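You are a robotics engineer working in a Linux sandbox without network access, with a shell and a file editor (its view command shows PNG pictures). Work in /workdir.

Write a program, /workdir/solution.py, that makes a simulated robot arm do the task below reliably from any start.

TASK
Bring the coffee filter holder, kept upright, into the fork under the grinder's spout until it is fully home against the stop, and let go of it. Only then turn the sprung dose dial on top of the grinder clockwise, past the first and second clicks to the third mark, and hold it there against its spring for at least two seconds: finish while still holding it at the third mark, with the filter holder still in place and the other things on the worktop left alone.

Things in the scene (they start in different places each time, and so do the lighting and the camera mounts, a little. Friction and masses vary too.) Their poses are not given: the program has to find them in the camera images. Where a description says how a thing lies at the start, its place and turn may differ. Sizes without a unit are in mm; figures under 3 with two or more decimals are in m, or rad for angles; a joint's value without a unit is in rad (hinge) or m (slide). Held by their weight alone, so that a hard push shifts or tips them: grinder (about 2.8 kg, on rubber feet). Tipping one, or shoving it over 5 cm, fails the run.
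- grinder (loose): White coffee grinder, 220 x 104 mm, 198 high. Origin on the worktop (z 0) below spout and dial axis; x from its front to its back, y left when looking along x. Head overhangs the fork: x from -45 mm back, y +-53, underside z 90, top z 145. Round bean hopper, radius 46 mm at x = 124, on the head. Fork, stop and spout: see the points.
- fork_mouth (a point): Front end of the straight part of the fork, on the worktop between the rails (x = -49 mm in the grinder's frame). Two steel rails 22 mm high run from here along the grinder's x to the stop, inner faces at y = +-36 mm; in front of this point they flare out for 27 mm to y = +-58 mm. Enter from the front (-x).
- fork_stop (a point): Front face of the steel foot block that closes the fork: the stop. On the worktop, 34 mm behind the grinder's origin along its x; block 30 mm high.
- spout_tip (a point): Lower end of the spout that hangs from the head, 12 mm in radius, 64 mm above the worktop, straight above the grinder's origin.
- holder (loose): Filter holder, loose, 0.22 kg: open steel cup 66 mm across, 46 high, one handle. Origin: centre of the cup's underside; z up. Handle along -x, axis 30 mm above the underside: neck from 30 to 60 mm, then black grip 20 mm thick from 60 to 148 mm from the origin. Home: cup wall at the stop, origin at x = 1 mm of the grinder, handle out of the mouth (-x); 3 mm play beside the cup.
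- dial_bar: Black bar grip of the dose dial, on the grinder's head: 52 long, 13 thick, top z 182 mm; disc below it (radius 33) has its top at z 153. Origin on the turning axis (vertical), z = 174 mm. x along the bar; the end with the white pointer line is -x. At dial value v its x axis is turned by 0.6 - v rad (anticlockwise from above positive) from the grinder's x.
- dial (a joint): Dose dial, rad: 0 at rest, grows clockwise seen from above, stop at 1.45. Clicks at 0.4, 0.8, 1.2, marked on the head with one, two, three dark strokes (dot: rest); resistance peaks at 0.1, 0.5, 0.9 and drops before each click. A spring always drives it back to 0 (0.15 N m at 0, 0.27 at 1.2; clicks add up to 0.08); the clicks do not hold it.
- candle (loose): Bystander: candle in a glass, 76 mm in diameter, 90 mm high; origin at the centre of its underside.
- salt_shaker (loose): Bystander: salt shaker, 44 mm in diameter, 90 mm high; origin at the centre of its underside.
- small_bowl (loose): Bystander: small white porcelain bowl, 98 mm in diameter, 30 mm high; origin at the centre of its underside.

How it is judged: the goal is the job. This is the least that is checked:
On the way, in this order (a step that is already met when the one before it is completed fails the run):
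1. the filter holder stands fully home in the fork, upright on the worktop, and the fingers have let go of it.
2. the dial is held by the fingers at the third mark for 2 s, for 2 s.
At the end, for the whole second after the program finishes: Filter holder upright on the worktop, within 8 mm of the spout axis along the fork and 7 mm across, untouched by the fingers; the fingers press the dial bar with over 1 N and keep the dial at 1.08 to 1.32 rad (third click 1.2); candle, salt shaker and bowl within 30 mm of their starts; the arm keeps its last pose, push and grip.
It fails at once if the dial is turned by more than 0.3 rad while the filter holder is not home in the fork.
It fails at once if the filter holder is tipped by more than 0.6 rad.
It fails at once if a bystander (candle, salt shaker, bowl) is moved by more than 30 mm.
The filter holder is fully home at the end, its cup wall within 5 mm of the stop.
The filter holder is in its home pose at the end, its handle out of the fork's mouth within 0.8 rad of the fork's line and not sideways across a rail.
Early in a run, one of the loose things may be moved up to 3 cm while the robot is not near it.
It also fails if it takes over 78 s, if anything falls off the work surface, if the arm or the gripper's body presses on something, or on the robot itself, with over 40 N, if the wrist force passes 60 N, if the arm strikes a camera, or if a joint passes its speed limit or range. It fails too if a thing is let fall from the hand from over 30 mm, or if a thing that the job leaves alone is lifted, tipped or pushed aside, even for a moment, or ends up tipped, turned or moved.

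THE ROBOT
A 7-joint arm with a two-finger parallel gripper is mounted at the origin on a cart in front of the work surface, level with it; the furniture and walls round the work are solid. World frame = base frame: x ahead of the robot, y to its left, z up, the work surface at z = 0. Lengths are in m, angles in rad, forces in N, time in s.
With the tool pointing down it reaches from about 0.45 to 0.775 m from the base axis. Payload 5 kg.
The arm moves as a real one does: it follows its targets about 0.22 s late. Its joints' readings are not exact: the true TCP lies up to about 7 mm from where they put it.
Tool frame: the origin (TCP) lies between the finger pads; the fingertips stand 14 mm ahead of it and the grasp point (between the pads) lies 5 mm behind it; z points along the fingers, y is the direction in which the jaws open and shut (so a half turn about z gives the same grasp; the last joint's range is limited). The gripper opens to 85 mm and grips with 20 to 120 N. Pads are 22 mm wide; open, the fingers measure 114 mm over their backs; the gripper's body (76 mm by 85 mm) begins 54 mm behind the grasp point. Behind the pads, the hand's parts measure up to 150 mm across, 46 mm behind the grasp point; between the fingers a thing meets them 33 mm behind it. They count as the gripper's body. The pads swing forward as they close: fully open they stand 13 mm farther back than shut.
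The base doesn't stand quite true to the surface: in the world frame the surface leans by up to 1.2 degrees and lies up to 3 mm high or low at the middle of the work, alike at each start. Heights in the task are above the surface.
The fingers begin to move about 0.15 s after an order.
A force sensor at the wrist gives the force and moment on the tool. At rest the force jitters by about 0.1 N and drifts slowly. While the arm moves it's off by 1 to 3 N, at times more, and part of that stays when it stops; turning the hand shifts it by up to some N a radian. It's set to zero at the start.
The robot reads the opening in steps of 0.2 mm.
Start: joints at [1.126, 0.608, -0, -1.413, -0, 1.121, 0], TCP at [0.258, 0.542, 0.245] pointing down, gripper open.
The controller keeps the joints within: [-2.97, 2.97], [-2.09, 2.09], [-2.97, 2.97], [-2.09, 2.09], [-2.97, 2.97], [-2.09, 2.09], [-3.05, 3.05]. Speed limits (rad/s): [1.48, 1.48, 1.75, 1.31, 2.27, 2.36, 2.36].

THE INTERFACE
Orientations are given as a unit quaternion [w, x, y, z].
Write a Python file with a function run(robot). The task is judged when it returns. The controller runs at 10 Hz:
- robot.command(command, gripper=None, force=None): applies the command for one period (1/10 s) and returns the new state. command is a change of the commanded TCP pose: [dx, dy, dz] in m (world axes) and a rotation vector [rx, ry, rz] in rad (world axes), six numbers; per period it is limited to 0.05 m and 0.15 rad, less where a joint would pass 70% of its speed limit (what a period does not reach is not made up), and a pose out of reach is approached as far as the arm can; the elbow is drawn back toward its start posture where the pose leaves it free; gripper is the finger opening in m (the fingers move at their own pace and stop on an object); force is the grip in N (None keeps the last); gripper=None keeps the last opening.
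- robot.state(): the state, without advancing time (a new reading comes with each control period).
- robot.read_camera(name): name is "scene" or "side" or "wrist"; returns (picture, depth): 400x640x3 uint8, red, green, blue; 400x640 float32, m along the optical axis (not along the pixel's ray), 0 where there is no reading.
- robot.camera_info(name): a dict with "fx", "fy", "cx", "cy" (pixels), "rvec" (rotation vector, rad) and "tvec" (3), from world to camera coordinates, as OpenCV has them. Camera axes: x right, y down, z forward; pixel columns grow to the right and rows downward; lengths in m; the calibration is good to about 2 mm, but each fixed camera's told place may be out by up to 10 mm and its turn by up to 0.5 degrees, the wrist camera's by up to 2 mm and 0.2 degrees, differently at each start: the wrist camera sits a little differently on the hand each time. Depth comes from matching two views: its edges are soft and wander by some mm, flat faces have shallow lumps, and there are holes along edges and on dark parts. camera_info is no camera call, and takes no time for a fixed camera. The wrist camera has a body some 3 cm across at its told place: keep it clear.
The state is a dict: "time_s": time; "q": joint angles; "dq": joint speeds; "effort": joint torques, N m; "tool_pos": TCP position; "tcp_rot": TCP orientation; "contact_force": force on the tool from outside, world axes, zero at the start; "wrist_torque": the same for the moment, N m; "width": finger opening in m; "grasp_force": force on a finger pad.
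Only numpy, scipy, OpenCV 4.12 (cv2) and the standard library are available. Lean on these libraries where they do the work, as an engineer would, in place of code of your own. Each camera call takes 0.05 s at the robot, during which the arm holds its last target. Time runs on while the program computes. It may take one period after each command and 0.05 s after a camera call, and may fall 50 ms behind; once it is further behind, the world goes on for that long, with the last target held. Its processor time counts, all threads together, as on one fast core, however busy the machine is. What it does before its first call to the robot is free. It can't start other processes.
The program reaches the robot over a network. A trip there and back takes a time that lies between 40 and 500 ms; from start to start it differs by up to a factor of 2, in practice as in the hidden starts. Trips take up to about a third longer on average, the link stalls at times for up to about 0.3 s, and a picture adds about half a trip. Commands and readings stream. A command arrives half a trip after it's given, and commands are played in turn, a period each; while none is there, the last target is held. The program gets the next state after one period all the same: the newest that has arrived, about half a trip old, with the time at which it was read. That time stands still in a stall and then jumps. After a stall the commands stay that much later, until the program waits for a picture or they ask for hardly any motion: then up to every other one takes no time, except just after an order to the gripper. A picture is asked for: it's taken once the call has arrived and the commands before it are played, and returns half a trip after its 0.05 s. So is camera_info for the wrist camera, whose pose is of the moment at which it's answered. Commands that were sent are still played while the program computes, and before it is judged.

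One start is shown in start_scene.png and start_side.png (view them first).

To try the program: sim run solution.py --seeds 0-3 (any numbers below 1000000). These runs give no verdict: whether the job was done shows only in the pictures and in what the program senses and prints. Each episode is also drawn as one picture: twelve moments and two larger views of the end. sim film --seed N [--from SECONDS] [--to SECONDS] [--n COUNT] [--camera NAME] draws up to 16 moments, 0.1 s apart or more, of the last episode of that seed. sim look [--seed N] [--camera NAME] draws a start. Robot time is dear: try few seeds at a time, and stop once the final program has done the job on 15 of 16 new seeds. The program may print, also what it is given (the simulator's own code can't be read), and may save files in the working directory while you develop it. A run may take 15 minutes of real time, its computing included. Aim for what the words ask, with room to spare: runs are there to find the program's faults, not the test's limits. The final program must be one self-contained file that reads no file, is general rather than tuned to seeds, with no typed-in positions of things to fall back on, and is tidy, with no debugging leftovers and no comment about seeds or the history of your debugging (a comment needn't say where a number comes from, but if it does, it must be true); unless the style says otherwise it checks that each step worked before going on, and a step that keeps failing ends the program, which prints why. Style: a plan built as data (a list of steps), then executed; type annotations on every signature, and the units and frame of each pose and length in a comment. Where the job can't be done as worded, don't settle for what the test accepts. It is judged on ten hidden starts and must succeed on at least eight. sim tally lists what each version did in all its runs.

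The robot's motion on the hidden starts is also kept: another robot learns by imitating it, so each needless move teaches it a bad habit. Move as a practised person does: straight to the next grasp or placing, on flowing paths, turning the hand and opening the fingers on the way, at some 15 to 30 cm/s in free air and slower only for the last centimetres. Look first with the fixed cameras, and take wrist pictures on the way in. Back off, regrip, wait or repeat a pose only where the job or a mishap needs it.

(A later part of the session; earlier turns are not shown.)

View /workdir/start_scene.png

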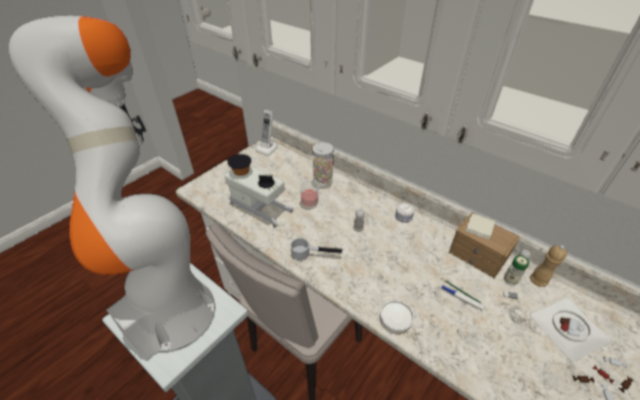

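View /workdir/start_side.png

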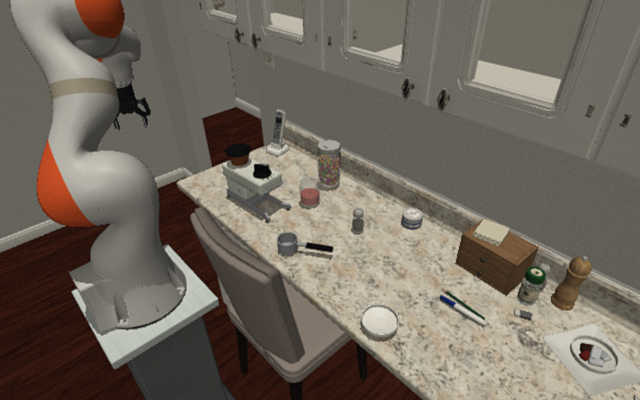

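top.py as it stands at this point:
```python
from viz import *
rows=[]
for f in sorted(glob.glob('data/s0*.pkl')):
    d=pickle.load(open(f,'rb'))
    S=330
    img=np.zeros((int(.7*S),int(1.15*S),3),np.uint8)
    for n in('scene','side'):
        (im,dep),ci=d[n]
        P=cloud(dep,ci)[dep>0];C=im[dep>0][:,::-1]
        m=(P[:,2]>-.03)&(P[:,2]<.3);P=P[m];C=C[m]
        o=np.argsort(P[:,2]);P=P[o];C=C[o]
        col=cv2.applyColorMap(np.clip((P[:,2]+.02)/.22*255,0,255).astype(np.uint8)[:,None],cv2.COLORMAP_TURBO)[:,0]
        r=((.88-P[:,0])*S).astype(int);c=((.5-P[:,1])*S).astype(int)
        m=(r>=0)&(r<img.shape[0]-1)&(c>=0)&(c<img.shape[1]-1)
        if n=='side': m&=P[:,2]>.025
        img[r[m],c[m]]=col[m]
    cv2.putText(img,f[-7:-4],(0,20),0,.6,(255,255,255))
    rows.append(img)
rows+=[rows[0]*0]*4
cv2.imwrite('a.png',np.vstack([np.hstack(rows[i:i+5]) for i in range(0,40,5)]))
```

```bash
cd /workdir; cat > solution.py <<'E'
"""Seat the filter holder in the grinder's fork, then hold the dose dial at its third mark.

Units are m, rad, N and s throughout. Two kinds of pose are used:
  frame      4x4 matrix from a thing's own frame (as the task describes it) to the world frame;
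  hand pose  [x, y, z, yaw, pitch, roll] of the TCP in the world frame. Zero angles point the tool
             straight down; yaw is not wrapped, so it also says which way joint 7 is wound.
"""
from __future__ import annotations

from dataclasses import dataclass, field
from itertools import product
from typing import Any, Callable

import cv2
import numpy as np
from scipy import ndimage
from scipy.interpolate import BPoly
from scipy.optimize import least_squares
from scipy.spatial.transform import Rotation

Array = np.ndarray

# ---------------------------------------------------------------- robot
PERIOD = 0.1                                    # s
SHOULDER = np.array([0.0, 0.0, 0.36])           # m, world frame
UPPER_ARM, FOREARM, WRIST_TO_TCP = 0.42, 0.40, 0.285    # m
JOINT_RANGE = np.array([2.05, 2.0, 2.8])        # rad that plans may use of joints 4, 6 and 7
JOINT_SPEED = np.array([0.75, 1.3, 1.4])        # rad/s that plans may use of joints 4, 6 and 7
DOWN = np.diag([1.0, -1.0, -1.0])               # tool axes in the world frame at zero angles
HAND_BALLS = np.array(                          # [x, y, z, radius] in m, tool frame
    [[0, side * y, z, r] for side in (-1, 1) for y, z, r in
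     [(0.030, 0.002, 0.012), (0.042, -0.025, 0.018), (0.055, -0.052, 0.021)]]       # fingers
    + [[0, 0, z, 0.041] for z in (-0.075, -0.10, -0.125, -0.15)]                    # body
    + [[0, 0, -0.19, 0.055], [0, 0, -0.265, 0.085]]                                 # flange, wrist
    + [[0.068, -0.013, -0.129, 0.022]])                                             # wrist camera
FAST, CARRY, NEAR, CREEP = 0.28, 0.22, 0.09, 0.008      # m/s
TURN_RATE = 1.3                                 # rad/s of the hand in free air
WIDE, AJAR = 0.085, 0.044                       # m, finger openings
HOLDER_GRIP, DIAL_GRIP = 100.0, 80.0            # N
BUMP = 25.0                                     # N, a force that stops any move

# ---------------------------------------------------------------- things
GRINDER_PARTS = np.array([
    # upright prisms, grinder frame: x, y, yaw, half length, half width, rounding, bottom z, top z
    [0.065, 0, 0, 0.104, 0.047, 0.006, 0.090, 0.146],       # head
    [0, 0, 0, 0, 0, 0.033, 0.145, 0.154],                   # dial disc
    [0, 0, 0.6, 0.026, 0.0065, 0, 0.150, 0.183],            # dial bar at rest
    [0.124, 0, 0, 0, 0, 0.046, 0.170, 0.199],               # hopper
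    [0.105, 0, 0, 0.071, 0.052, 0, 0, 0.090],               # foot block and column
    [0, 0, 0, 0, 0, 0.012, 0.064, 0.090],                   # spout
    [-0.008, 0.040, 0, 0.042, 0.004, 0, 0, 0.022],          # rails
    [-0.008, -0.040, 0, 0.042, 0.004, 0, 0, 0.022],
    [-0.061, 0.050, -0.68, 0.018, 0.004, 0, 0, 0.022],      # flares
    [-0.061, -0.050, 0.68, 0.018, 0.004, 0, 0, 0.022]])
HOLDER_BALLS = np.array(                        # [x, y, z, radius] in m, holder frame
    [[0.014 * x, 0.014 * y, 0.023, 0.023] for x, y in ((1, 0), (0, 1), (-1, 0), (0, -1))]
    + [[x, 0, 0.030, 0.012] for x in (-0.06, -0.085, -0.11, -0.138)])
HANDLE_Z, HANDLE_THICK = 0.030, 0.020           # m, holder frame
HOME_X, GATE_X = 0.001, -0.115                  # m, grinder frame: cup at the stop, before the flares
BAR_Z, BAR_THICK = 0.174, 0.013                 # m, grinder frame
BAR_REST, THIRD_MARK = 0.6, 1.2                 # rad: bar from the grinder's x, dial value
HOLD_TIME = 4.0                                 # s

# ---------------------------------------------------------------- maps
FIXED_CAMERAS = ("scene", "side")
SPACE = np.array([[0.15, -0.75, -0.04], [0.95, 0.65, 0.32]])    # m, world frame: mapped box
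CELL, VOXEL = 0.005, 0.01                       # m
ROOM, LEAST_ROOM = 0.030, 0.008                 # m, clearance wanted and least accepted


class StepFailed(Exception):
    """A step did not have the effect it should."""


def require(condition: bool, why: str) -> None:
    if not condition:
        raise StepFailed(why)


# ================================================================ geometry
def frame(x: float = 0.0, y: float = 0.0, z: float = 0.0, yaw: float = 0.0) -> Array:
    """Shift (m) and turn about z (rad), as a 4x4 matrix."""
    c, s = np.cos(yaw), np.sin(yaw)
    return np.array([[c, -s, 0, x], [s, c, 0, y], [0, 0, 1, z], [0, 0, 0, 1]])


def heading(pose: Array) -> float:
    """Angle (rad) of a frame's x axis about its parent's z."""
    return float(np.arctan2(pose[1, 0], pose[0, 0]))


def local(pose: Array, points: Array) -> Array:
    """World points (m) expressed in the given frame."""
    return (points - pose[:3, 3]) @ pose[:3, :3]


def tool_axes(hand: Array) -> Array:
    """Rotation matrices, tool to world, of hand poses."""
    turns = Rotation.from_euler("ZYX", hand[..., 3:].reshape(-1, 3))
    return (turns.as_matrix() @ DOWN).reshape(*hand.shape[:-1], 3, 3)


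def hand_pose(tool: Array) -> Array:
    """Hand poses of tool frames, wound the way that joint 7 can take."""
    angles = Rotation.from_matrix(tool[..., :3, :3] @ DOWN).as_euler("ZYX")
    wrist = tool[..., :3, 3] - WRIST_TO_TCP * tool[..., :3, 2]
    bearing = np.arctan2(wrist[..., 1], wrist[..., 0])
    angles[..., 0] += 2 * np.pi * np.round((bearing - angles[..., 0]) / (2 * np.pi))
    return np.concatenate([tool[..., :3, 3], angles], axis=-1)


def backed_off(hand: Array, distance: float) -> Array:
    """Hand poses moved back along the fingers by a distance (m)."""
    return np.concatenate([hand[..., :3] - distance * tool_axes(hand)[..., 2], hand[..., 3:]], axis=-1)


def tight_joints(hand: Array) -> Array:
    """Joints 4, 6 and 7 (rad) at hand poses, with the elbow straight up."""
    axes = tool_axes(hand)
    x, y, z = np.moveaxis(hand[..., :3] - WRIST_TO_TCP * axes[..., 2] - SHOULDER, -1, 0)
    bearing = np.arctan2(y, x)
    cosine = (x * x + y * y + z * z - UPPER_ARM ** 2 - FOREARM ** 2) / (2 * UPPER_ARM * FOREARM)
    elbow = np.arccos(np.clip(cosine, -1, 1))
    slope = (np.arctan2(np.hypot(x, y), z) + elbow
             - np.arctan2(FOREARM * np.sin(elbow), UPPER_ARM + FOREARM * np.cos(elbow)))
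    forearm = np.stack([np.sin(slope) * np.cos(bearing), np.sin(slope) * np.sin(bearing), np.cos(slope)], -1)
    seen = np.einsum("...i,...ij->...j", forearm, axes)
    twist = np.arctan2(-seen[..., 1], seen[..., 0])
    twist += 2 * np.pi * np.round((bearing - hand[..., 3] - twist) / (2 * np.pi))
    return np.stack([-elbow, np.arccos(np.clip(seen[..., 2], -1, 1)), twist], -1)


def joint_slack(hand: Array) -> Array:
    """Angle (rad) left to the nearest planning limit of a joint; negative beyond it."""
    return (JOINT_RANGE - np.abs(tight_joints(hand))).min(axis=-1)


def corner_distance(a: Array, b: Array) -> Array:
    """Signed distance (m) from the region where both signed distances a and b are negative."""
    return np.sqrt(np.maximum(a, 0) ** 2 + np.maximum(b, 0) ** 2) + np.minimum(np.maximum(a, b), 0)


def grinder_distance(points: Array) -> Array:
    """Signed distance (m) of points in the grinder frame from the grinder."""
    x0, y0, yaw, length, width, rounding, bottom, top = GRINDER_PARTS.T.astype(np.float32)[..., None]
    x, y, z = points.reshape(-1, 3).T.astype(np.float32)
    x, y, c, s = x - x0, y - y0, np.cos(yaw), np.sin(yaw)
    outline = corner_distance(np.abs(c * x + s * y) - length, np.abs(c * y - s * x) - width) - rounding
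    return corner_distance(outline, np.maximum(bottom - z, z - top)).min(axis=0).reshape(points.shape[:-1])


def holder_distance(points: Array) -> Array:
    """Signed distance (m) of points in the holder frame from the cup's wall, the neck and the grip."""
    x, y, z = points.T
    off_axis = np.hypot(y, z - HANDLE_Z)
    return np.min([corner_distance(np.abs(np.hypot(x, y) - 0.032) - 0.001, z - 0.046),
                   corner_distance(off_axis - 0.006, np.abs(x + 0.046) - 0.014),
                   corner_distance(off_axis - HANDLE_THICK / 2, np.abs(x + 0.104) - 0.044)], axis=0)


def solve(residuals: Callable[[Array], Array], start: Array, **options: Any) -> Array:
    """Least squares for a function that maps a batch of parameter rows to a batch of residual rows."""
    nudge = 2e-4

    def jacobian(x: Array) -> Array:
        rows = residuals(np.vstack([x, x + nudge * np.eye(len(x))]))
        return (rows[1:] - rows[0]).T / nudge

    return least_squares(lambda x: residuals(x[None])[0], start, jacobian, **options).x


# ================================================================ seeing
@dataclass
class Cloud:
    """What one or more cameras see, measured from the worktop."""
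    worktop: Array      # frame: z = 0 is the worktop, x and y are near those of the world frame
    points: Array       # m, worktop frame
    shade: Array        # brightness of each point; the worktop's is 1


def make_cloud(picture: Array, depth: Array, info: dict[str, Any], stride: int, nearest: float) -> Cloud:
    """Unproject every stride-th pixel farther than nearest (m) and fit the worktop's plane."""
    depth = depth[::stride, ::stride]
    rows, cols = np.nonzero(depth > nearest)
    rays = np.column_stack([(cols * stride - info["cx"]) / info["fx"],
                            (rows * stride - info["cy"]) / info["fy"], np.ones(len(rows))])
    points = (rays * depth[rows, cols, None] - info["tvec"]) @ Rotation.from_rotvec(info["rvec"]).as_matrix()
    inside = np.all((points > SPACE[0]) & (points < SPACE[1]), axis=1)
    points = points[inside]
    grey = cv2.cvtColor(picture, cv2.COLOR_RGB2GRAY)[::stride, ::stride][rows[inside], cols[inside]]
    basis = np.column_stack([points[::5, :2], np.ones(len(points[::5]))])
    height = points[::5, 2]
    for band in (0.03, 0.015, 0.008, 0.005):
        flat = np.abs(height) < band
        require(flat.sum() > 200, "the worktop is not in view")
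        plane = np.linalg.lstsq(basis[flat], points[::5, 2][flat], rcond=None)[0]
        height = points[::5, 2] - basis @ plane
    worktop = frame(z=plane[2])
    worktop[:3, :3] = Rotation.from_rotvec([plane[1], -plane[0], 0]).as_matrix()
    return Cloud(worktop, local(worktop, points), grey / np.median(grey[::5][flat]))


def merged(clouds: list[Cloud]) -> Cloud:
    """Clouds of the fixed cameras laid on the nominal worktop, which removes their height errors."""
    return Cloud(frame(), np.vstack([c.points for c in clouds]), np.concatenate([c.shade for c in clouds]))


def share(mask: Array) -> Array:
    return (mask / mask.sum()).astype(np.float32)


def grinder_layers(x: Array, y: Array) -> list[Array]:
    """Top-view weights, at x, y (m, grinder frame), for tall, very tall and dark tall points."""
    outline = np.maximum(np.abs(x - 0.065) - 0.110, np.abs(y) - 0.053)
    head, around = outline < 0, (outline > 0.015) & (outline < 0.04)
    hopper, dial = np.hypot(x - 0.124, y) < 0.046, np.hypot(x, y) < 0.033
    return [share(head) - share(around), share(hopper) - share(head & (x < 0.06)),
            (share(hopper) + share(dial)) / 2 - share(head & ~hopper & ~dial)]


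def holder_layers(x: Array, y: Array) -> list[Array]:
    """Top-view weights, at x, y (m, holder frame), for low and dark low points."""
    radius, along_grip = np.hypot(x, y), np.abs(x + 0.104) < 0.044
    wall, grip = np.abs(radius - 0.032) < 0.006, along_grip & (np.abs(y) < 0.01)
    around = ((np.abs(radius - 0.054) < 0.006) & (np.abs(y) > 0.02)
              | along_grip & (np.abs(np.abs(y) - 0.03) < 0.008))
    return [(share(wall) + share(grip)) / 2 - share(around), share(grip) / 2]


@dataclass(frozen=True)
class Shape:
    """How to recognise a thing."""
    name: str
    middle: float                                   # m, x of its middle in its own frame
    radius: float                                   # m, extent of its layers about the middle
    bands: tuple[tuple[float, float, float], ...]   # per layer: lowest z, highest z (m), brightest shade
    layers: Callable[[Array, Array], list[Array]]
    least_match: float
    distance: Callable[[Array], Array]
    lowest: float                                   # m, points below this height are not fitted


GRINDER = Shape("grinder", 0.065, 0.16, ((0.125, 0.215, np.inf), (0.18, 0.215, np.inf), (0.14, 0.215, 0.45)),
                grinder_layers, 0.6, grinder_distance, 0.10)
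HOLDER = Shape("filter holder", -0.055, 0.12, ((0.025, 0.06, np.inf), (0.025, 0.06, 0.45)),
               holder_layers, 0.5, holder_distance, 0.024)


def find(shape: Shape, cloud: Cloud, near: Array | None = None) -> Array:
    """Frame of a thing by matching its top view, anywhere or about an earlier frame, then fitting."""
    if near is None:
        centre, span = SPACE.mean(axis=0)[:2], (SPACE[1] - SPACE[0])[:2] / 2 - shape.radius / 2
        yaws = np.linspace(-np.pi, np.pi, 36, endpoint=False)
    else:
        centre, span = (near @ frame(shape.middle))[:2, 3], np.full(2, 0.06)
        yaws = heading(near) + np.linspace(-0.5, 0.5, 11)
    half = int(shape.radius / CELL)
    corner = centre - span - half * CELL
    size = (2 * span / CELL).astype(int) + 2 * half + 1
    cells = np.round((cloud.points[:, :2] - corner) / CELL).astype(int)
    mapped, z = np.all((cells >= 0) & (cells < size), axis=1), cloud.points[:, 2]
    maps = np.zeros((len(shape.bands), *size), np.float32)
    for layer, (low, high, shade) in zip(maps, shape.bands):
        layer[tuple(cells[mapped & (z > low) & (z < high) & (cloud.shade < shade)].T)] = 1
    u, v = np.mgrid[-half:half + 1, -half:half + 1] * CELL
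    matches = []
    for yaw in yaws:
        c, s = np.cos(yaw), np.sin(yaw)
        weights = shape.layers(c * u + s * v + shape.middle, c * v - s * u)
        _, match, _, (col, row) = cv2.minMaxLoc(
            sum(cv2.matchTemplate(m, w, cv2.TM_CCORR) for m, w in zip(maps, weights)))
        matches.append((match, row, col, yaw))
    match, row, col, yaw = max(matches)
    require(match > shape.least_match, f"the {shape.name} is not to be seen (match {match:.2f})")
    x, y = centre - span + CELL * np.array([row, col])
    return fit(shape, cloud, cloud.worktop @ frame(x, y, 0, yaw) @ frame(-shape.middle))


def fit(shape: Shape, cloud: Cloud, guess: Array) -> Array:
    """Frame of a thing standing on the worktop whose surface best fits the points near a guess."""
    x, y, _ = local(cloud.worktop, guess[:3, 3])
    place = np.array([x, y, heading(guess)])
    points = cloud.points[cloud.points[:, 2] > shape.lowest]
    points = points[np.linalg.norm(points[:, :2] - place[:2], axis=1) < abs(shape.middle) + shape.radius]
    points = points[::len(points) // 4000 + 1]

    def distances(places: Array, points: Array) -> Array:
        return np.array([shape.distance(local(frame(x, y, 0, yaw), points)) for x, y, yaw in places], float)

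    for band in (0.015, 0.007):
        close = points[np.abs(distances(place[None], points)[0]) < band]
        require(len(close) > 60, f"too little of the {shape.name} is in view")
        place = solve(lambda places: distances(places, close), place,
                      loss="soft_l1", f_scale=0.001, x_scale=[1, 1, 15], ftol=1e-4, max_nfev=12)
    return cloud.worktop @ frame(place[0], place[1], 0, place[2])


def clutter_map(cloud: Cloud, grinder: Array, holder: Array) -> Array:
    """Distance (m) from each voxel of SPACE to whatever stands there besides the grinder and the holder."""
    points = cloud.points[(cloud.points[:, 2] > 0.018) & (cloud.points[:, 2] < 0.21)]
    points = points[(grinder_distance(local(grinder, points)) > 0.03)
                    & (holder_distance(local(holder, points)) > 0.03)]
    count, _ = np.histogramdd(points, [np.arange(low, high + VOXEL / 2, VOXEL) for low, high in SPACE.T])
    solid = (count > 0) & (ndimage.uniform_filter(count, 3) * 27 > 20)      # drops stray edge pixels
    solid = np.maximum.accumulate(solid[..., ::-1], axis=2)[..., ::-1]      # fills down to the worktop
    return ndimage.distance_transform_edt(~solid, sampling=VOXEL)


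# ================================================================ planning
@dataclass
class Scene:
    """What is known of the worktop."""
    grinder: Array      # frame
    holder: Array       # frame, where it last stood
    clutter: Array      # see clutter_map

    def room(self, hand: Array, balls: Array = HAND_BALLS) -> Array:
        """Clearance (m) of balls (tool frame) from the grinder and the clutter at hand poses."""
        centres = hand[..., None, :3] + balls[:, :3] @ np.swapaxes(tool_axes(hand), -1, -2)
        voxels = np.moveaxis((centres - SPACE[0]) / VOXEL - 0.5, -1, 0)
        clutter = ndimage.map_coordinates(self.clutter, voxels, order=1, mode="nearest")
        return (np.minimum(clutter, grinder_distance(local(self.grinder, centres))) - balls[:, 3]).min(axis=-1)

    def in_fork(self, x: float, z: float = 0.0) -> Array:
        """Frame of the holder on the fork's line at x, z (m, grinder frame)."""
        return self.grinder @ frame(x, 0, z)


def handle_grasps() -> tuple[Array, Array]:
    """Tool frames, in the holder frame, that grip the round handle, and how awkward each one is."""
    reach, flip, lean, roll = np.array(list(product(
        np.arange(0.075, 0.13, 0.01),               # m from the cup's axis
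        (0, np.pi),                                 # wrist camera toward the cup or away from it
        np.radians([-8, 0, 8, 16, 24]),             # hand leaning back from the cup
        np.radians([-12, -6, 0, 6, 12])))).T        # hand leaning sideways
    tools = np.tile(np.eye(4), (len(reach), 1, 1))
    tools[:, :3, :3] = Rotation.from_euler("XYZ", np.column_stack([roll, -lean, flip])).as_matrix() @ DOWN
    tools[:, 0, 3], tools[:, 2, 3] = -reach, HANDLE_Z
    return tools, 10 * reach + 1.5 * np.abs(lean) + 2.5 * np.abs(roll)


def choose_grasp(scene: Scene, hand: Array, start: Array, end: Array) -> Array | None:
    """Best grasp (tool frame in the holder frame) to take the holder from frame start to frame end."""
    tools, cost = handle_grasps()
    pick, gate, place = (hand_pose(at @ tools) for at in (start, scene.in_fork(GATE_X), end))
    slack = joint_slack(np.stack([pick, gate, place])).min(axis=0)
    keep = slack > 0
    tools, cost, pick, place, slack = tools[keep], cost[keep], pick[keep], place[keep], slack[keep]
    if not keep.any():
        return None
    room = scene.room(np.stack([pick, backed_off(pick, 0.04), place])).min(axis=0)
    cost = (cost + 0.3 * (np.abs(pick[:, 3] - hand[3]) + np.abs(place[:, 3] - pick[:, 3]))
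            + 60 * np.maximum(0.02 - room, 0) + 8 * np.maximum(0.05 - slack, 0))
    cost[room < LEAST_ROOM] = np.inf
    return tools[cost.argmin()] if np.isfinite(cost.min()) else None


def viewpoint(target: Array, like: Array, distance: float) -> Array:
    """Hand pose, turned as the hand pose like, whose camera sees a world point a distance (m) past the TCP."""
    hand = np.r_[target - tool_axes(like) @ [0.025, -0.005, distance], like[3:]]
    while -tight_joints(hand)[0] > JOINT_RANGE[0] - 0.02:
        hand[:2] *= 1.01
    return hand


def route(scene: Scene, start: Array, goal: Array, leave: Array | None = None, enter: Array | None = None,
          balls: Array = HAND_BALLS) -> Array:
    """Hand poses along a short, smooth and clear curve; leave and enter are world directions at its ends."""
    handle = min(0.05, np.linalg.norm(goal[:3] - start[:3]) / 4)
    head = [start] + ([] if leave is None else [start + np.r_[handle * leave, 0, 0, 0]])
    tail = ([] if enter is None else [goal - np.r_[handle * enter, 0, 0, 0]]) + [goal]
    straight = np.array(head + list(np.linspace(head[-1], tail[0], 5)[1:-1]) + tail)
    scale = np.array([1, 1, 1, 0.08])               # m per m, and m per rad of yaw

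    def controls(bends: Array) -> Array:
        points = np.tile(straight, (len(bends), 1, 1))
        points[:, len(head):-len(tail), :4] += bends.reshape(-1, 3, 4) / scale
        return points

    def curve(bends: Array, count: int) -> Array:
        return BPoly(np.eye(len(straight))[:, None], [0, 1])(np.linspace(0, 1, count)) @ controls(bends)

    along = np.linspace(0, 1, 18)
    ends = np.minimum(scene.room(np.array([start, goal]), balls), ROOM)
    wanted = np.interp(along, [0, 0.3, 0.7, 1], [ends[0], ROOM, ROOM, ends[1]])

    def residuals(bends: Array) -> Array:
        poses = curve(bends, len(along))
        stretch = np.diff(controls(bends)[..., :4] * scale, axis=1).reshape(len(bends), -1)
        return np.hstack([stretch, 5 * np.maximum(wanted - scene.room(poses, balls), 0),
                          4 * np.maximum(0.02 - joint_slack(poses), 0)])

    for arch in (0.0, 0.15):
        bends = solve(residuals, np.tile([0, 0, arch, 0], 3) + 0.01, x_scale=5.0, ftol=0.005, max_nfev=15)
        poses = curve(bends[None], 60)[0]
        if scene.room(poses, balls).min() > min(LEAST_ROOM, ends.min() - 0.003) and joint_slack(poses).min() > -0.025:
            return poses
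    raise StepFailed("there is no clear way for the hand")


def timed(start: Array, legs: list[tuple[Array, float]], turn_rate: float = TURN_RATE) -> Array:
    """One hand pose per period through legs of (hand poses, speed in m/s), with eased ends and corners."""
    poses = np.vstack([start] + [leg for leg, _ in legs])
    speeds = np.concatenate([np.full(len(np.atleast_2d(leg)), speed) for leg, speed in legs])
    steps = np.diff(poses, axis=0)
    spans = np.max([np.linalg.norm(steps[:, :3], axis=1) / speeds,
                    np.linalg.norm(steps[:, 3:], axis=1) / turn_rate,
                    (np.abs(np.diff(tight_joints(poses), axis=0)) / JOINT_SPEED).max(axis=1)], axis=0)
    times = np.r_[0, np.cumsum(spans + 1e-6)]
    ticks = np.linspace(0, times[-1], int(np.ceil(times[-1] / PERIOD)) + 1)
    samples = np.column_stack([np.interp(ticks, times, column) for column in poses.T])
    return ndimage.convolve1d(np.pad(samples, ((0, 2), (0, 0)), "edge"), np.array([1, 3, 4, 3, 1]) / 12,
                              axis=0, mode="nearest")


# ================================================================ moving
class Arm:
    """The robot, with the hand pose last commanded."""

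    def __init__(self, robot: Any) -> None:
        self.robot = robot
        self.state = robot.state()
        self.pose = hand_pose(self.tool())
        self.zero = np.zeros(3)         # N, world frame: force reading without contact

    def tool(self) -> Array:
        """Frame of the tool, as measured."""
        tool = frame(*self.state["tool_pos"])
        tool[:3, :3] = Rotation.from_quat(np.roll(self.state["tcp_rot"], -1)).as_matrix()
        return tool

    def force(self) -> Array:
        """Force on the tool (N, world frame) since the last tare."""
        return self.state["contact_force"] - self.zero

    def tare(self) -> None:
        self.zero = np.array(self.state["contact_force"])

    def step(self, pose: Array, opening: float | None = None, grip: float | None = None) -> None:
        """Command a hand pose, and perhaps a finger opening (m) and grip (N), for one period."""
        turn = Rotation.from_matrix(tool_axes(pose) @ tool_axes(self.pose).T).as_rotvec()
        self.state = self.robot.command(np.r_[pose[:3] - self.pose[:3], turn], gripper=opening, force=grip)
        self.pose = pose.copy()

    def follow(self, poses: Array, opening: float | None = None) -> None:
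        """Play hand poses, setting the finger opening (m) on the way; stop at a bump."""
        self.tare()
        for pose in poses:
            self.step(pose, opening)
            opening = None
            if np.linalg.norm(self.force()) > BUMP:
                self.step(hand_pose(self.tool()))
                raise StepFailed("the hand bumped into something")

    def settle(self, within: float) -> None:
        """Wait until the TCP is within a distance (m) of its target; if it stays off, take where it is."""
        for _ in range(12):
            self.state = self.robot.state()
            if np.linalg.norm(self.state["tool_pos"] - self.pose[:3]) < within:
                return
            self.step(self.pose)
        self.pose = hand_pose(self.tool())

    def close_fingers(self, grip: float) -> float:
        """Close with a grip (N) until the fingers stop; returns their opening (m)."""
        self.step(self.pose, 0.0, grip)
        for _ in range(20):
            before = self.state
            self.step(self.pose)
            stopped = self.state["time_s"] > before["time_s"] and before["width"] - self.state["width"] < 0.0005
            if stopped and (self.state["grasp_force"] > grip / 4 or self.state["width"] < 0.003):
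                break
        return self.state["width"]

    def open_fingers(self) -> None:
        self.step(self.pose, AJAR)
        for _ in range(20):
            if self.state["width"] > HANDLE_THICK + 0.006:
                return
            self.step(self.pose)
        raise StepFailed("the fingers do not open")

    def look_fixed(self, name: str) -> Cloud:
        return make_cloud(*self.robot.read_camera(name), self.robot.camera_info(name), 1, 0.3)

    def look_wrist(self) -> Cloud:
        """Cloud beyond the fingertips, taken once the hand is at rest."""
        self.settle(0.003)
        return make_cloud(*self.robot.read_camera("wrist"), self.robot.camera_info("wrist"), 2, 0.17)


# ================================================================ the job
@dataclass
class Job:
    """What the steps hand on to each other."""
    arm: Arm
    scene: Scene = field(init=False)
    grasp: Array = field(init=False)            # tool frame in the holder frame
    regrip: bool = False                        # the grasp cannot take the holder all the way home
    grinder_from_side: Array = field(init=False)    # frame by the side camera, when the wrist camera saw it
    on_handle: bool = False                     # the open fingers stand round the handle


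def plan_grasp(job: Job) -> None:
    """Choose one grasp for the whole way or, failing that, one that brings the holder before the fork."""
    scene = job.scene
    for job.regrip, end_x in ((False, HOME_X), (True, GATE_X)):
        grasp = choose_grasp(scene, job.arm.pose, scene.holder, scene.in_fork(end_x))
        if grasp is not None:
            job.grasp = grasp
            return
    raise StepFailed("the handle cannot be reached")


def travel(job: Job, goal: Array, descent: float = 0.0, opening: float | None = None) -> None:
    """Move the empty hand to a hand pose, the last descent (m) of the way slowly along the fingers."""
    arm, start, legs, leave = job.arm, job.arm.pose, [], None
    if job.on_handle:
        start, leave = backed_off(start, 0.03), -tool_axes(start)[:, 2]
        legs.append((start, 2 * NEAR))
    enter = tool_axes(goal)[:, 2] if descent else None
    legs += [(route(job.scene, start, backed_off(goal, descent), leave, enter), FAST), (goal, NEAR)]
    job.on_handle = False
    arm.follow(timed(arm.pose, legs), opening)


def survey(job: Job) -> None:
    cloud = merged([job.arm.look_fixed(name) for name in FIXED_CAMERAS])
    grinder, holder = find(GRINDER, cloud), find(HOLDER, cloud)
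    job.scene = Scene(grinder, holder, clutter_map(cloud, grinder, holder))
    plan_grasp(job)


def sight_grinder(job: Job) -> None:
    """Measure the grinder from above while passing over it on the way to the holder."""
    arm, scene = job.arm, job.scene
    head = (scene.grinder @ frame(0.01, 0, 0.145))[:3, 3]
    pick = hand_pose(scene.holder @ job.grasp)
    before, after = np.linalg.norm(head - arm.pose[:3]), np.linalg.norm(pick[:3] - head)
    travel(job, viewpoint(head, arm.pose + (pick - arm.pose) * before / (before + after), 0.115))
    side = arm.look_fixed("side")
    scene.grinder = find(GRINDER, arm.look_wrist(), scene.grinder)
    job.grinder_from_side = find(GRINDER, side, scene.grinder)


def sight_holder(job: Job) -> None:
    """Measure the holder from above, and see whether the grinder has been moved meanwhile."""
    arm, scene = job.arm, job.scene
    middle = (scene.holder @ frame(-0.065, 0, HANDLE_Z))[:3, 3]
    travel(job, viewpoint(middle, hand_pose(scene.holder @ job.grasp), 0.14))
    side = arm.look_fixed("side")
    scene.holder = find(HOLDER, arm.look_wrist(), scene.holder)
    moved = np.linalg.inv(job.grinder_from_side) @ find(GRINDER, side, job.grinder_from_side)
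    print('moved', moved[:2, 3].round(4), round(heading(moved), 3))
    if np.linalg.norm(moved[:2, 3]) > 0.005 or abs(heading(moved)) > 0.06:
        scene.grinder = scene.grinder @ frame(*moved[:2, 3], 0, heading(moved))
        job.grinder_from_side = job.grinder_from_side @ moved
    plan_grasp(job)


def close_on_handle(job: Job) -> None:
    width = job.arm.close_fingers(HOLDER_GRIP)
    if abs(width - HANDLE_THICK) > 0.004:
        job.arm.open_fingers()
        job.on_handle = True
        raise StepFailed(f"the fingers closed to {width * 1000:.0f} mm, not on the handle")


def grip_holder(job: Job) -> None:
    travel(job, hand_pose(job.scene.holder @ job.grasp), 0.03, AJAR)
    close_on_handle(job)


def carry_legs(job: Job, enter: Array) -> list[tuple[Array, float]]:
    """Legs that lift the holder and bring it before the fork, arriving along a world direction."""
    up = np.array([0.0, 0.0, 1.0])
    lifted = job.arm.pose + np.r_[0.012 * up, 0, 0, 0]
    gate = hand_pose(job.scene.in_fork(GATE_X, 0.014) @ job.grasp)
    load = np.column_stack([local(job.grasp, HOLDER_BALLS[:, :3]), HOLDER_BALLS[:, 3]])
    return [(lifted, NEAR), (route(job.scene, lifted, gate, up, enter, np.vstack([HAND_BALLS, load])), CARRY)]


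def change_grip(job: Job) -> None:
    """If the first grasp does not fit under the grinder's head, stand the holder down and shift the grip."""
    if not job.regrip:
        return
    arm, scene = job.arm, job.scene
    stand = hand_pose(scene.in_fork(GATE_X) @ job.grasp)
    arm.follow(timed(arm.pose, carry_legs(job, -scene.grinder[:3, 2]) + [(stand, NEAR / 2)]))
    arm.open_fingers()
    scene.holder = scene.in_fork(GATE_X)
    plan_grasp(job)
    require(not job.regrip, "no grasp of the handle fits under the grinder's head")
    goal = hand_pose(scene.holder @ job.grasp)
    if abs(goal[3] - arm.pose[3]) < 0.5:
        arm.follow(timed(arm.pose, [(goal, NEAR)]))
    else:
        job.on_handle = True
        travel(job, goal, 0.03)
    close_on_handle(job)


def carry_to_fork(job: Job) -> None:
    arm, scene = job.arm, job.scene
    mouth, short = (hand_pose(scene.in_fork(x, z) @ job.grasp) for x, z in ((-0.07, 0.007), (HOME_X - 0.006, 0.004)))
    arm.follow(timed(arm.pose, carry_legs(job, scene.grinder[:3, 0]) + [(mouth, 1.5 * NEAR), (short, NEAR)]))


def seat_holder(job: Job) -> None:
    arm, scene = job.arm, job.scene
    arm.settle(0.001)
    arm.step(arm.pose)
    arm.tare()
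    axes = scene.grinder[:3, :3]
    for ax, sign, lim in ((0, 1, 7), (2, -1, 4)):
      for k in range(40):
        arm.step(arm.pose + np.r_[axes[:, ax] * sign * 0.0005, 0, 0, 0])
        f = arm.force() @ axes
        print(ax, k, (local(scene.grinder, (arm.tool() @ np.linalg.inv(job.grasp))[:3, 3]) * 1e3).round(1), ((arm.pose[:3] - arm.state['tool_pos']) @ axes * 1e3).round(1), f.round(1), (arm.state['wrist_torque'] @ axes).round(2))
        if -sign * f[ax] > lim:
            break
      for k in range(4):
        arm.step(arm.pose)
        f = arm.force() @ axes
        print('h', k, (local(scene.grinder, (arm.tool() @ np.linalg.inv(job.grasp))[:3, 3]) * 1e3).round(1), ((arm.pose[:3] - arm.state['tool_pos']) @ axes * 1e3).round(1), f.round(1), (arm.state['wrist_torque'] @ axes).round(2))


def release_holder(job: Job) -> None:
    job.arm.open_fingers()
    job.on_handle = True


def bar_grasp(job: Job, value: float, flip: float) -> Array:
    """Hand pose that holds the bar at a dial value (rad); flip is 0 or pi."""
    tool = job.scene.grinder @ frame(0, 0, BAR_Z, BAR_REST - value + flip)
    tool[:3, :3] = tool[:3, :3] @ DOWN
    return hand_pose(tool)


def bar_flip(job: Job) -> float:
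    return 0.0 if job.grasp[0, 0] > 0 else np.pi


def sight_dial(job: Job) -> None:
    arm, scene = job.arm, job.scene
    target = (scene.grinder @ frame(-0.035, 0, 0.145))[:3, 3]
    travel(job, viewpoint(target, 0.7 * bar_grasp(job, 0, bar_flip(job)) + 0.3 * arm.pose, 0.10))
    cloud = arm.look_wrist()
    old = scene.grinder
    scene.grinder = find(GRINDER, cloud, scene.grinder)
    d = np.linalg.inv(old) @ scene.grinder
    print('grinder change', (d[:3, 3] * 1e3).round(1), round(heading(d), 3))
    d = np.linalg.inv(scene.grinder) @ fit(HOLDER, cloud, scene.in_fork(HOME_X))
    print('holder', (d[:3, 3] * 1e3).round(1), round(heading(d), 3))


def grip_bar(job: Job) -> None:
    travel(job, bar_grasp(job, 0, bar_flip(job)), 0.025)
    job.arm.tare()
    width = job.arm.close_fingers(DIAL_GRIP)
    print('bar', width, job.arm.force() @ tool_axes(job.arm.pose))


def turn_dial(job: Job) -> None:
    arm = job.arm
    for pose in timed(arm.pose, [(bar_grasp(job, THIRD_MARK, bar_flip(job)), NEAR)], 0.7):
        arm.step(pose)
        print((arm.force() @ job.scene.grinder[:3, :3]).round(1), arm.state['wrist_torque'].round(2), arm.state['width'], round(BAR_REST - heading(np.linalg.inv(job.scene.grinder) @ arm.tool() @ frame(yaw=bar_flip(job))), 3))


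def hold_dial(job: Job) -> None:
    arm = job.arm
    for _ in range(10):
        arm.step(arm.pose)
    print((arm.force() @ job.scene.grinder[:3, :3]).round(1), arm.state['wrist_torque'].round(2), arm.state['width'])


PLAN = [survey, sight_grinder, sight_holder, grip_holder, change_grip, carry_to_fork, seat_holder, release_holder, sight_dial, grip_bar, turn_dial, hold_dial]


def run(robot: Any) -> None:
    job = Job(Arm(robot))
    for step in PLAN:
        step(job)
        print('==', step.__name__, round(robot.state()['time_s'], 2))
E
cat > offline.py <<'E'
import os;os.environ['OPENBLAS_NUM_THREADS']='1'
import pickle,glob,time,sys,numpy as np,cv2
cv2.setNumThreads(1)
import solution as S
from scipy.spatial.transform import Rotation as Ro
np.set_printoptions(precision=3,suppress=True,linewidth=200)
class Fake:
    def __init__(s,d): s.d=d
    def state(s): return s.d['state']
    def read_camera(s,n): return s.d[n][0]
    def camera_info(s,n): return s.d[n][1]
def gdesc(g):
    a=Ro.from_matrix(g[:3,:3]@S.DOWN).as_euler('XYZ',degrees=True);return f"d={-g[0,3]*1e3:.0f} {'toward' if g[0,0]>0 else 'away  '} lean={-a[1]:4.0f} roll={a[0]:4.0f}"
if __name__=='__main__':
  scenes=[]
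  for f in sorted(glob.glob('data/s0*.pkl')):
    job=S.Job(S.Arm(Fake(pickle.load(open(f,'rb')))));t=time.process_time()
    try:
        S.survey(job);t1=time.process_time();sc=job.scene;scenes.append(sc)
        pick=S.hand_pose(sc.holder@job.grasp);job.arm.pose=pick
        legs=S.carry_legs(job,sc.grinder[:3,0]);t2=time.process_time();P=legs[1][0]
        load=np.column_stack([S.local(job.grasp,S.HOLDER_BALLS[:,:3]),S.HOLDER_BALLS[:,3]]);B=np.vstack([S.HAND_BALLS,load])
        print(f[-7:-4],sc.grinder[:2,3],f'{S.heading(sc.grinder):.2f}',sc.holder[:2,3],f'{S.heading(sc.holder):5.2f}',gdesc(job.grasp),job.regrip,f'room pick {sc.room(pick):.3f} home {sc.room(S.hand_pose(sc.in_fork(.001)@job.grasp)):.3f} carry {sc.room(P,B).min():.3f} slack {S.joint_slack(P).min():.2f} zmax {P[:,2].max():.3f} len {np.linalg.norm(np.diff(P[:,:3],axis=0),axis=1).sum():.2f}/{np.linalg.norm(P[0,:3]-P[-1,:3]):.2f} turn {P[-1,3]-P[0,3]:.1f} T {len(S.timed(pick,legs))/10} cpu {t1-t:.2f} {t2-t1:.2f}')
    except S.StepFailed as e: print(f,'FAIL',e)
  pickle.dump(scenes,open('data/scenes.pkl','wb'))
E
python3 offline.py
```

```text
000 [0.516 0.197] 1.56 [ 0.404 -0.24 ] -1.89 d=115 away   lean=  -0 roll=  -0 False room pick 0.112 home 0.028 carry 0.037 slack 0.10 zmax 0.062 len 0.14/0.12 turn -2.8 T 2.7 cpu 0.22 0.01
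001 [0.487 0.087] 1.72 [ 0.493 -0.365] -1.07 d=115 away   lean=  -0 roll=  -0 False room pick 0.074 home 0.028 carry 0.037 slack 0.18 zmax 0.067 len 0.17/0.15 turn -3.5 T 3.2 cpu 0.20 0.01
data/s002.pkl FAIL the handle cannot be reached
003 [0.49  0.135] 1.39 [ 0.49  -0.356] -1.70 d=115 away   lean=  -0 roll=  -0 False room pick 0.077 home 0.028 carry 0.037 slack 0.09 zmax 0.069 len 0.18/0.16 turn -3.2 T 3.0 cpu 0.19 0.01
004 [0.468 0.064] 1.39 [ 0.41  -0.298] -2.43 d=115 away   lean=  -0 roll=  -0 False room pick 0.093 home 0.028 carry 0.037 slack 0.09 zmax 0.058 len 0.11/0.09 turn -2.5 T 2.4 cpu 0.20 0.01
005 [0.455 0.245] 1.43 [ 0.437 -0.315] -1.01 d=105 away   lean=  -0 roll=  -0 False room pick 0.033 home 0.018 carry 0.033 slack -0.00 zmax 0.074 len 0.29/0.26 turn -3.8 T 3.7 cpu 0.20 0.02
006 [0.48  0.123] 1.49 [ 0.408 -0.302] -2.87 d=115 away   lean=  -0 roll=  -0 False room pick 0.075 home 0.028 carry 0.037 slack 0.14 zmax 0.071 len 0.20/0.17 turn -1.9 T 2.1 cpu 0.20 0.01
007 [0.42 0.16] 1.42 [ 0.515 -0.228] -0.06 d=125 toward lean=   8 roll=  12 False room pick 0.059 home 0.014 carry 0.037 slack 0.06 zmax 0.066 len 0.16/0.14 turn 1.5 T 1.7 cpu 0.19 0.01
008 [0.434 0.18 ] 1.63 [ 0.453 -0.278]  0.36 d=95 toward lean=  16 roll=  -0 False room pick 0.017 home 0.011 carry 0.017 slack 0.05 zmax 0.075 len 0.31/0.29 turn 1.3 T 1.9 cpu 0.19 0.01
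009 [0.469 0.142] 1.64 [ 0.436 -0.372] -0.98 d=95 away   lean=   8 roll=  -0 False room pick 0.047 home 0.018 carry 0.029 slack 0.06 zmax 0.079 len 0.27/0.25 turn -3.7 T 3.5 cpu 0.21 0.01
010 [0.465 0.139] 1.34 [ 0.397 -0.298]  2.12 d=115 away   lean=  -0 roll=   6 False room pick 0.025 home 0.028 carry 0.030 slack 0.07 zmax 0.075 len 0.34/0.31 turn -0.8 T 2.0 cpu 0.20 0.01
011 [0.451 0.045] 1.35 [ 0.395 -0.254]  2.76 d=115 away   lean=  -0 roll=  -0 False room pick 0.074 home 0.028 carry 0.037 slack 0.04 zmax 0.068 len 0.18/0.15 turn -1.4 T 1.7 cpu 0.19 0.01
012 [0.455 0.157] 1.35 [ 0.508 -0.238] -0.85 d=95 away   lean=   8 roll=   6 False room pick 0.096 home 0.018 carry 0.037 slack 0.01 zmax 0.061 len 0.15/0.12 turn -4.1 T 4.0 cpu 0.20 0.01
013 [0.438 0.193] 1.42 [ 0.452 -0.126] -1.89 d=115 away   lean=  -0 roll=   6 False room pick 0.064 home 0.028 carry 0.029 slack 0.03 zmax 0.057 len 0.11/0.09 turn -3.0 T 2.8 cpu 0.20 0.01
014 [0.494 0.007] 1.70 [ 0.447 -0.37 ] -0.81 d=115 away   lean=  -0 roll=  -6 False room pick 0.038 home 0.028 carry 0.024 slack 0.04 zmax 0.071 len 0.21/0.17 turn -3.8 T 3.5 cpu 0.20 0.01
015 [0.442 0.142] 1.36 [ 0.406 -0.3  ] -1.59 d=105 away   lean=  -0 roll=   6 False room pick 0.061 home 0.018 carry 0.029 slack 0.00 zmax 0.061 len 0.16/0.12 turn -3.3 T 3.4 cpu 0.19 0.01
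016 [0.506 0.186] 1.48 [ 0.433 -0.222]  2.13 d=115 away   lean=  -0 roll=  -0 False room pick 0.109 home 0.028 carry 0.037 slack 0.18 zmax 0.075 len 0.30/0.28 turn -0.7 T 1.8 cpu 0.19 0.01
017 [0.443 0.11 ] 1.46 [ 0.478 -0.186]  1.51 d=95 toward lean=  24 roll=  -0 False room pick 0.094 home 0.020 carry 0.037 slack 0.11 zmax 0.073 len 0.21/0.19 turn -0.0 T 1.5 cpu 0.19 0.01
018 [0.514 0.177] 1.38 [ 0.398 -0.225]  1.53 d=115 toward lean=  16 roll=  -0 False room pick 0.065 home 0.025 carry 0.037 slack 0.14 zmax 0.075 len 0.32/0.30 turn -0.2 T 1.9 cpu 0.19 0.01
019 [0.468 0.281] 1.39 [ 0.502 -0.368] -0.90 d=95 away   lean=   8 roll=  -0 False room pick 0.089 home 0.018 carry 0.037 slack -0.00 zmax 0.075 len 0.39/0.37 turn -4.0 T 3.8 cpu 0.19 0.01
020 [0.438 0.217] 1.54 [ 0.523 -0.232]  1.58 d=95 toward lean=  24 roll=  -0 False room pick 0.055 home 0.020 carry 0.037 slack 0.05 zmax 0.075 len 0.37/0.35 turn -0.0 T 2.2 cpu 0.19 0.01
021 [0.482 0.069] 1.37 [ 0.433 -0.091]  1.67 d=115 toward lean=  16 roll=  -0 False room pick 0.096 home 0.025 carry 0.037 slack 0.17 zmax 0.050 len 0.06/0.05 turn -0.3 T 0.8 cpu 0.20 0.01
022 [0.501 0.088] 1.60 [ 0.424 -0.075]  1.81 d=115 toward lean=  16 roll=  -0 False room pick 0.088 home 0.025 carry 0.031 slack 0.27 zmax 0.054 len 0.08/0.07 turn -0.2 T 0.9 cpu 0.19 0.01
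023 [0.432 0.073] 1.37 [ 0.521 -0.227]  1.78 d=115 toward lean=  16 roll=   6 False room pick 0.110 home 0.026 carry 0.037 slack 0.12 zmax 0.075 len 0.28/0.24 turn -0.4 T 1.9 cpu 0.19 0.01
024 [0.421 0.055] 1.56 [ 0.393 -0.334] -1.75 d=115 away   lean=  -0 roll=   6 False room pick 0.062 home 0.028 carry 0.024 slack 0.04 zmax 0.051 len 0.10/0.05 turn -3.0 T 3.0 cpu 0.19 0.01
025 [0.43  0.036] 1.46 [ 0.5   -0.326] -1.14 d=115 away   lean=  -0 roll=   6 False room pick 0.087 home 0.028 carry 0.023 slack 0.13 zmax 0.052 len 0.08/0.06 turn -3.7 T 3.6 cpu 0.19 0.01
026 [ 0.464 -0.011] 1.64 [ 0.525 -0.271]  0.61 d=115 toward lean=  16 roll=  -0 False room pick 0.081 home 0.025 carry 0.037 slack 0.32 zmax 0.060 len 0.12/0.11 turn 1.0 T 1.4 cpu 0.19 0.01
027 [0.492 0.06 ] 1.45 [ 0.435 -0.172] -1.77 d=115 away   lean=  -8 roll=  -0 False room pick 0.013 home 0.011 carry 0.021 slack 0.05 zmax 0.064 len 0.15/0.11 turn -3.1 T 3.1 cpu 0.19 0.01
028 [0.464 0.106] 1.34 [ 0.394 -0.223] -1.44 d=75 away   lean=  -8 roll=  -0 True room pick 0.052 home -0.027 carry 0.037 slack 0.02 zmax 0.053 len 0.14/0.08 turn -3.5 T 3.7 cpu 0.19 0.01
029 [0.503 0.067] 1.40 [ 0.471 -0.152]  2.08 d=115 away   lean=  -0 roll=  -0 False room pick 0.063 home 0.028 carry 0.037 slack 0.20 zmax 0.061 len 0.13/0.11 turn -0.7 T 1.1 cpu 0.19 0.01
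030 [0.457 0.118] 1.57 [ 0.42  -0.299] -1.20 d=105 away   lean=  -0 roll=  -0 False room pick 0.034 home 0.018 carry 0.028 slack 0.02 zmax 0.063 len 0.15/0.12 turn -3.5 T 3.2 cpu 0.19 0.01
031 [0.411 0.106] 1.51 [ 0.48  -0.133]  1.66 d=95 toward lean=  24 roll=   6 False room pick 0.105 home 0.020 carry 0.037 slack 0.15 zmax 0.068 len 0.18/0.15 turn -0.1 T 1.3 cpu 0.20 0.01
032 [0.429 0.109] 1.46 [ 0.434 -0.361] -1.00 d=75 toward lean=  -0 roll=   6 True room pick 0.059 home -0.026 carry 0.037 slack 0.06 zmax 0.075 len 0.24/0.22 turn 2.5 T 2.5 cpu 0.20 0.01
033 [0.464 0.217] 1.42 [ 0.416 -0.238]  3.03 d=105 away   lean=  -0 roll=  -0 False room pick 0.079 home 0.018 carry 0.037 slack 0.01 zmax 0.075 len 0.29/0.26 turn -1.6 T 2.1 cpu 0.20 0.01
034 [0.504 0.16 ] 1.59 [ 0.425 -0.243] -1.44 d=105 away   lean=  -0 roll=  -0 False room pick 0.079 home 0.018 carry 0.035 slack 0.03 zmax 0.063 len 0.15/0.12 turn -3.3 T 3.0 cpu 0.19 0.01
035 [0.449 0.026] 1.73 [ 0.518 -0.434] -1.72 d=115 away   lean=  -0 roll=  -0 False room pick 0.116 home 0.028 carry 0.037 slack 0.31 zmax 0.063 len 0.14/0.13 turn -2.8 T 2.7 cpu 0.19 0.01
```

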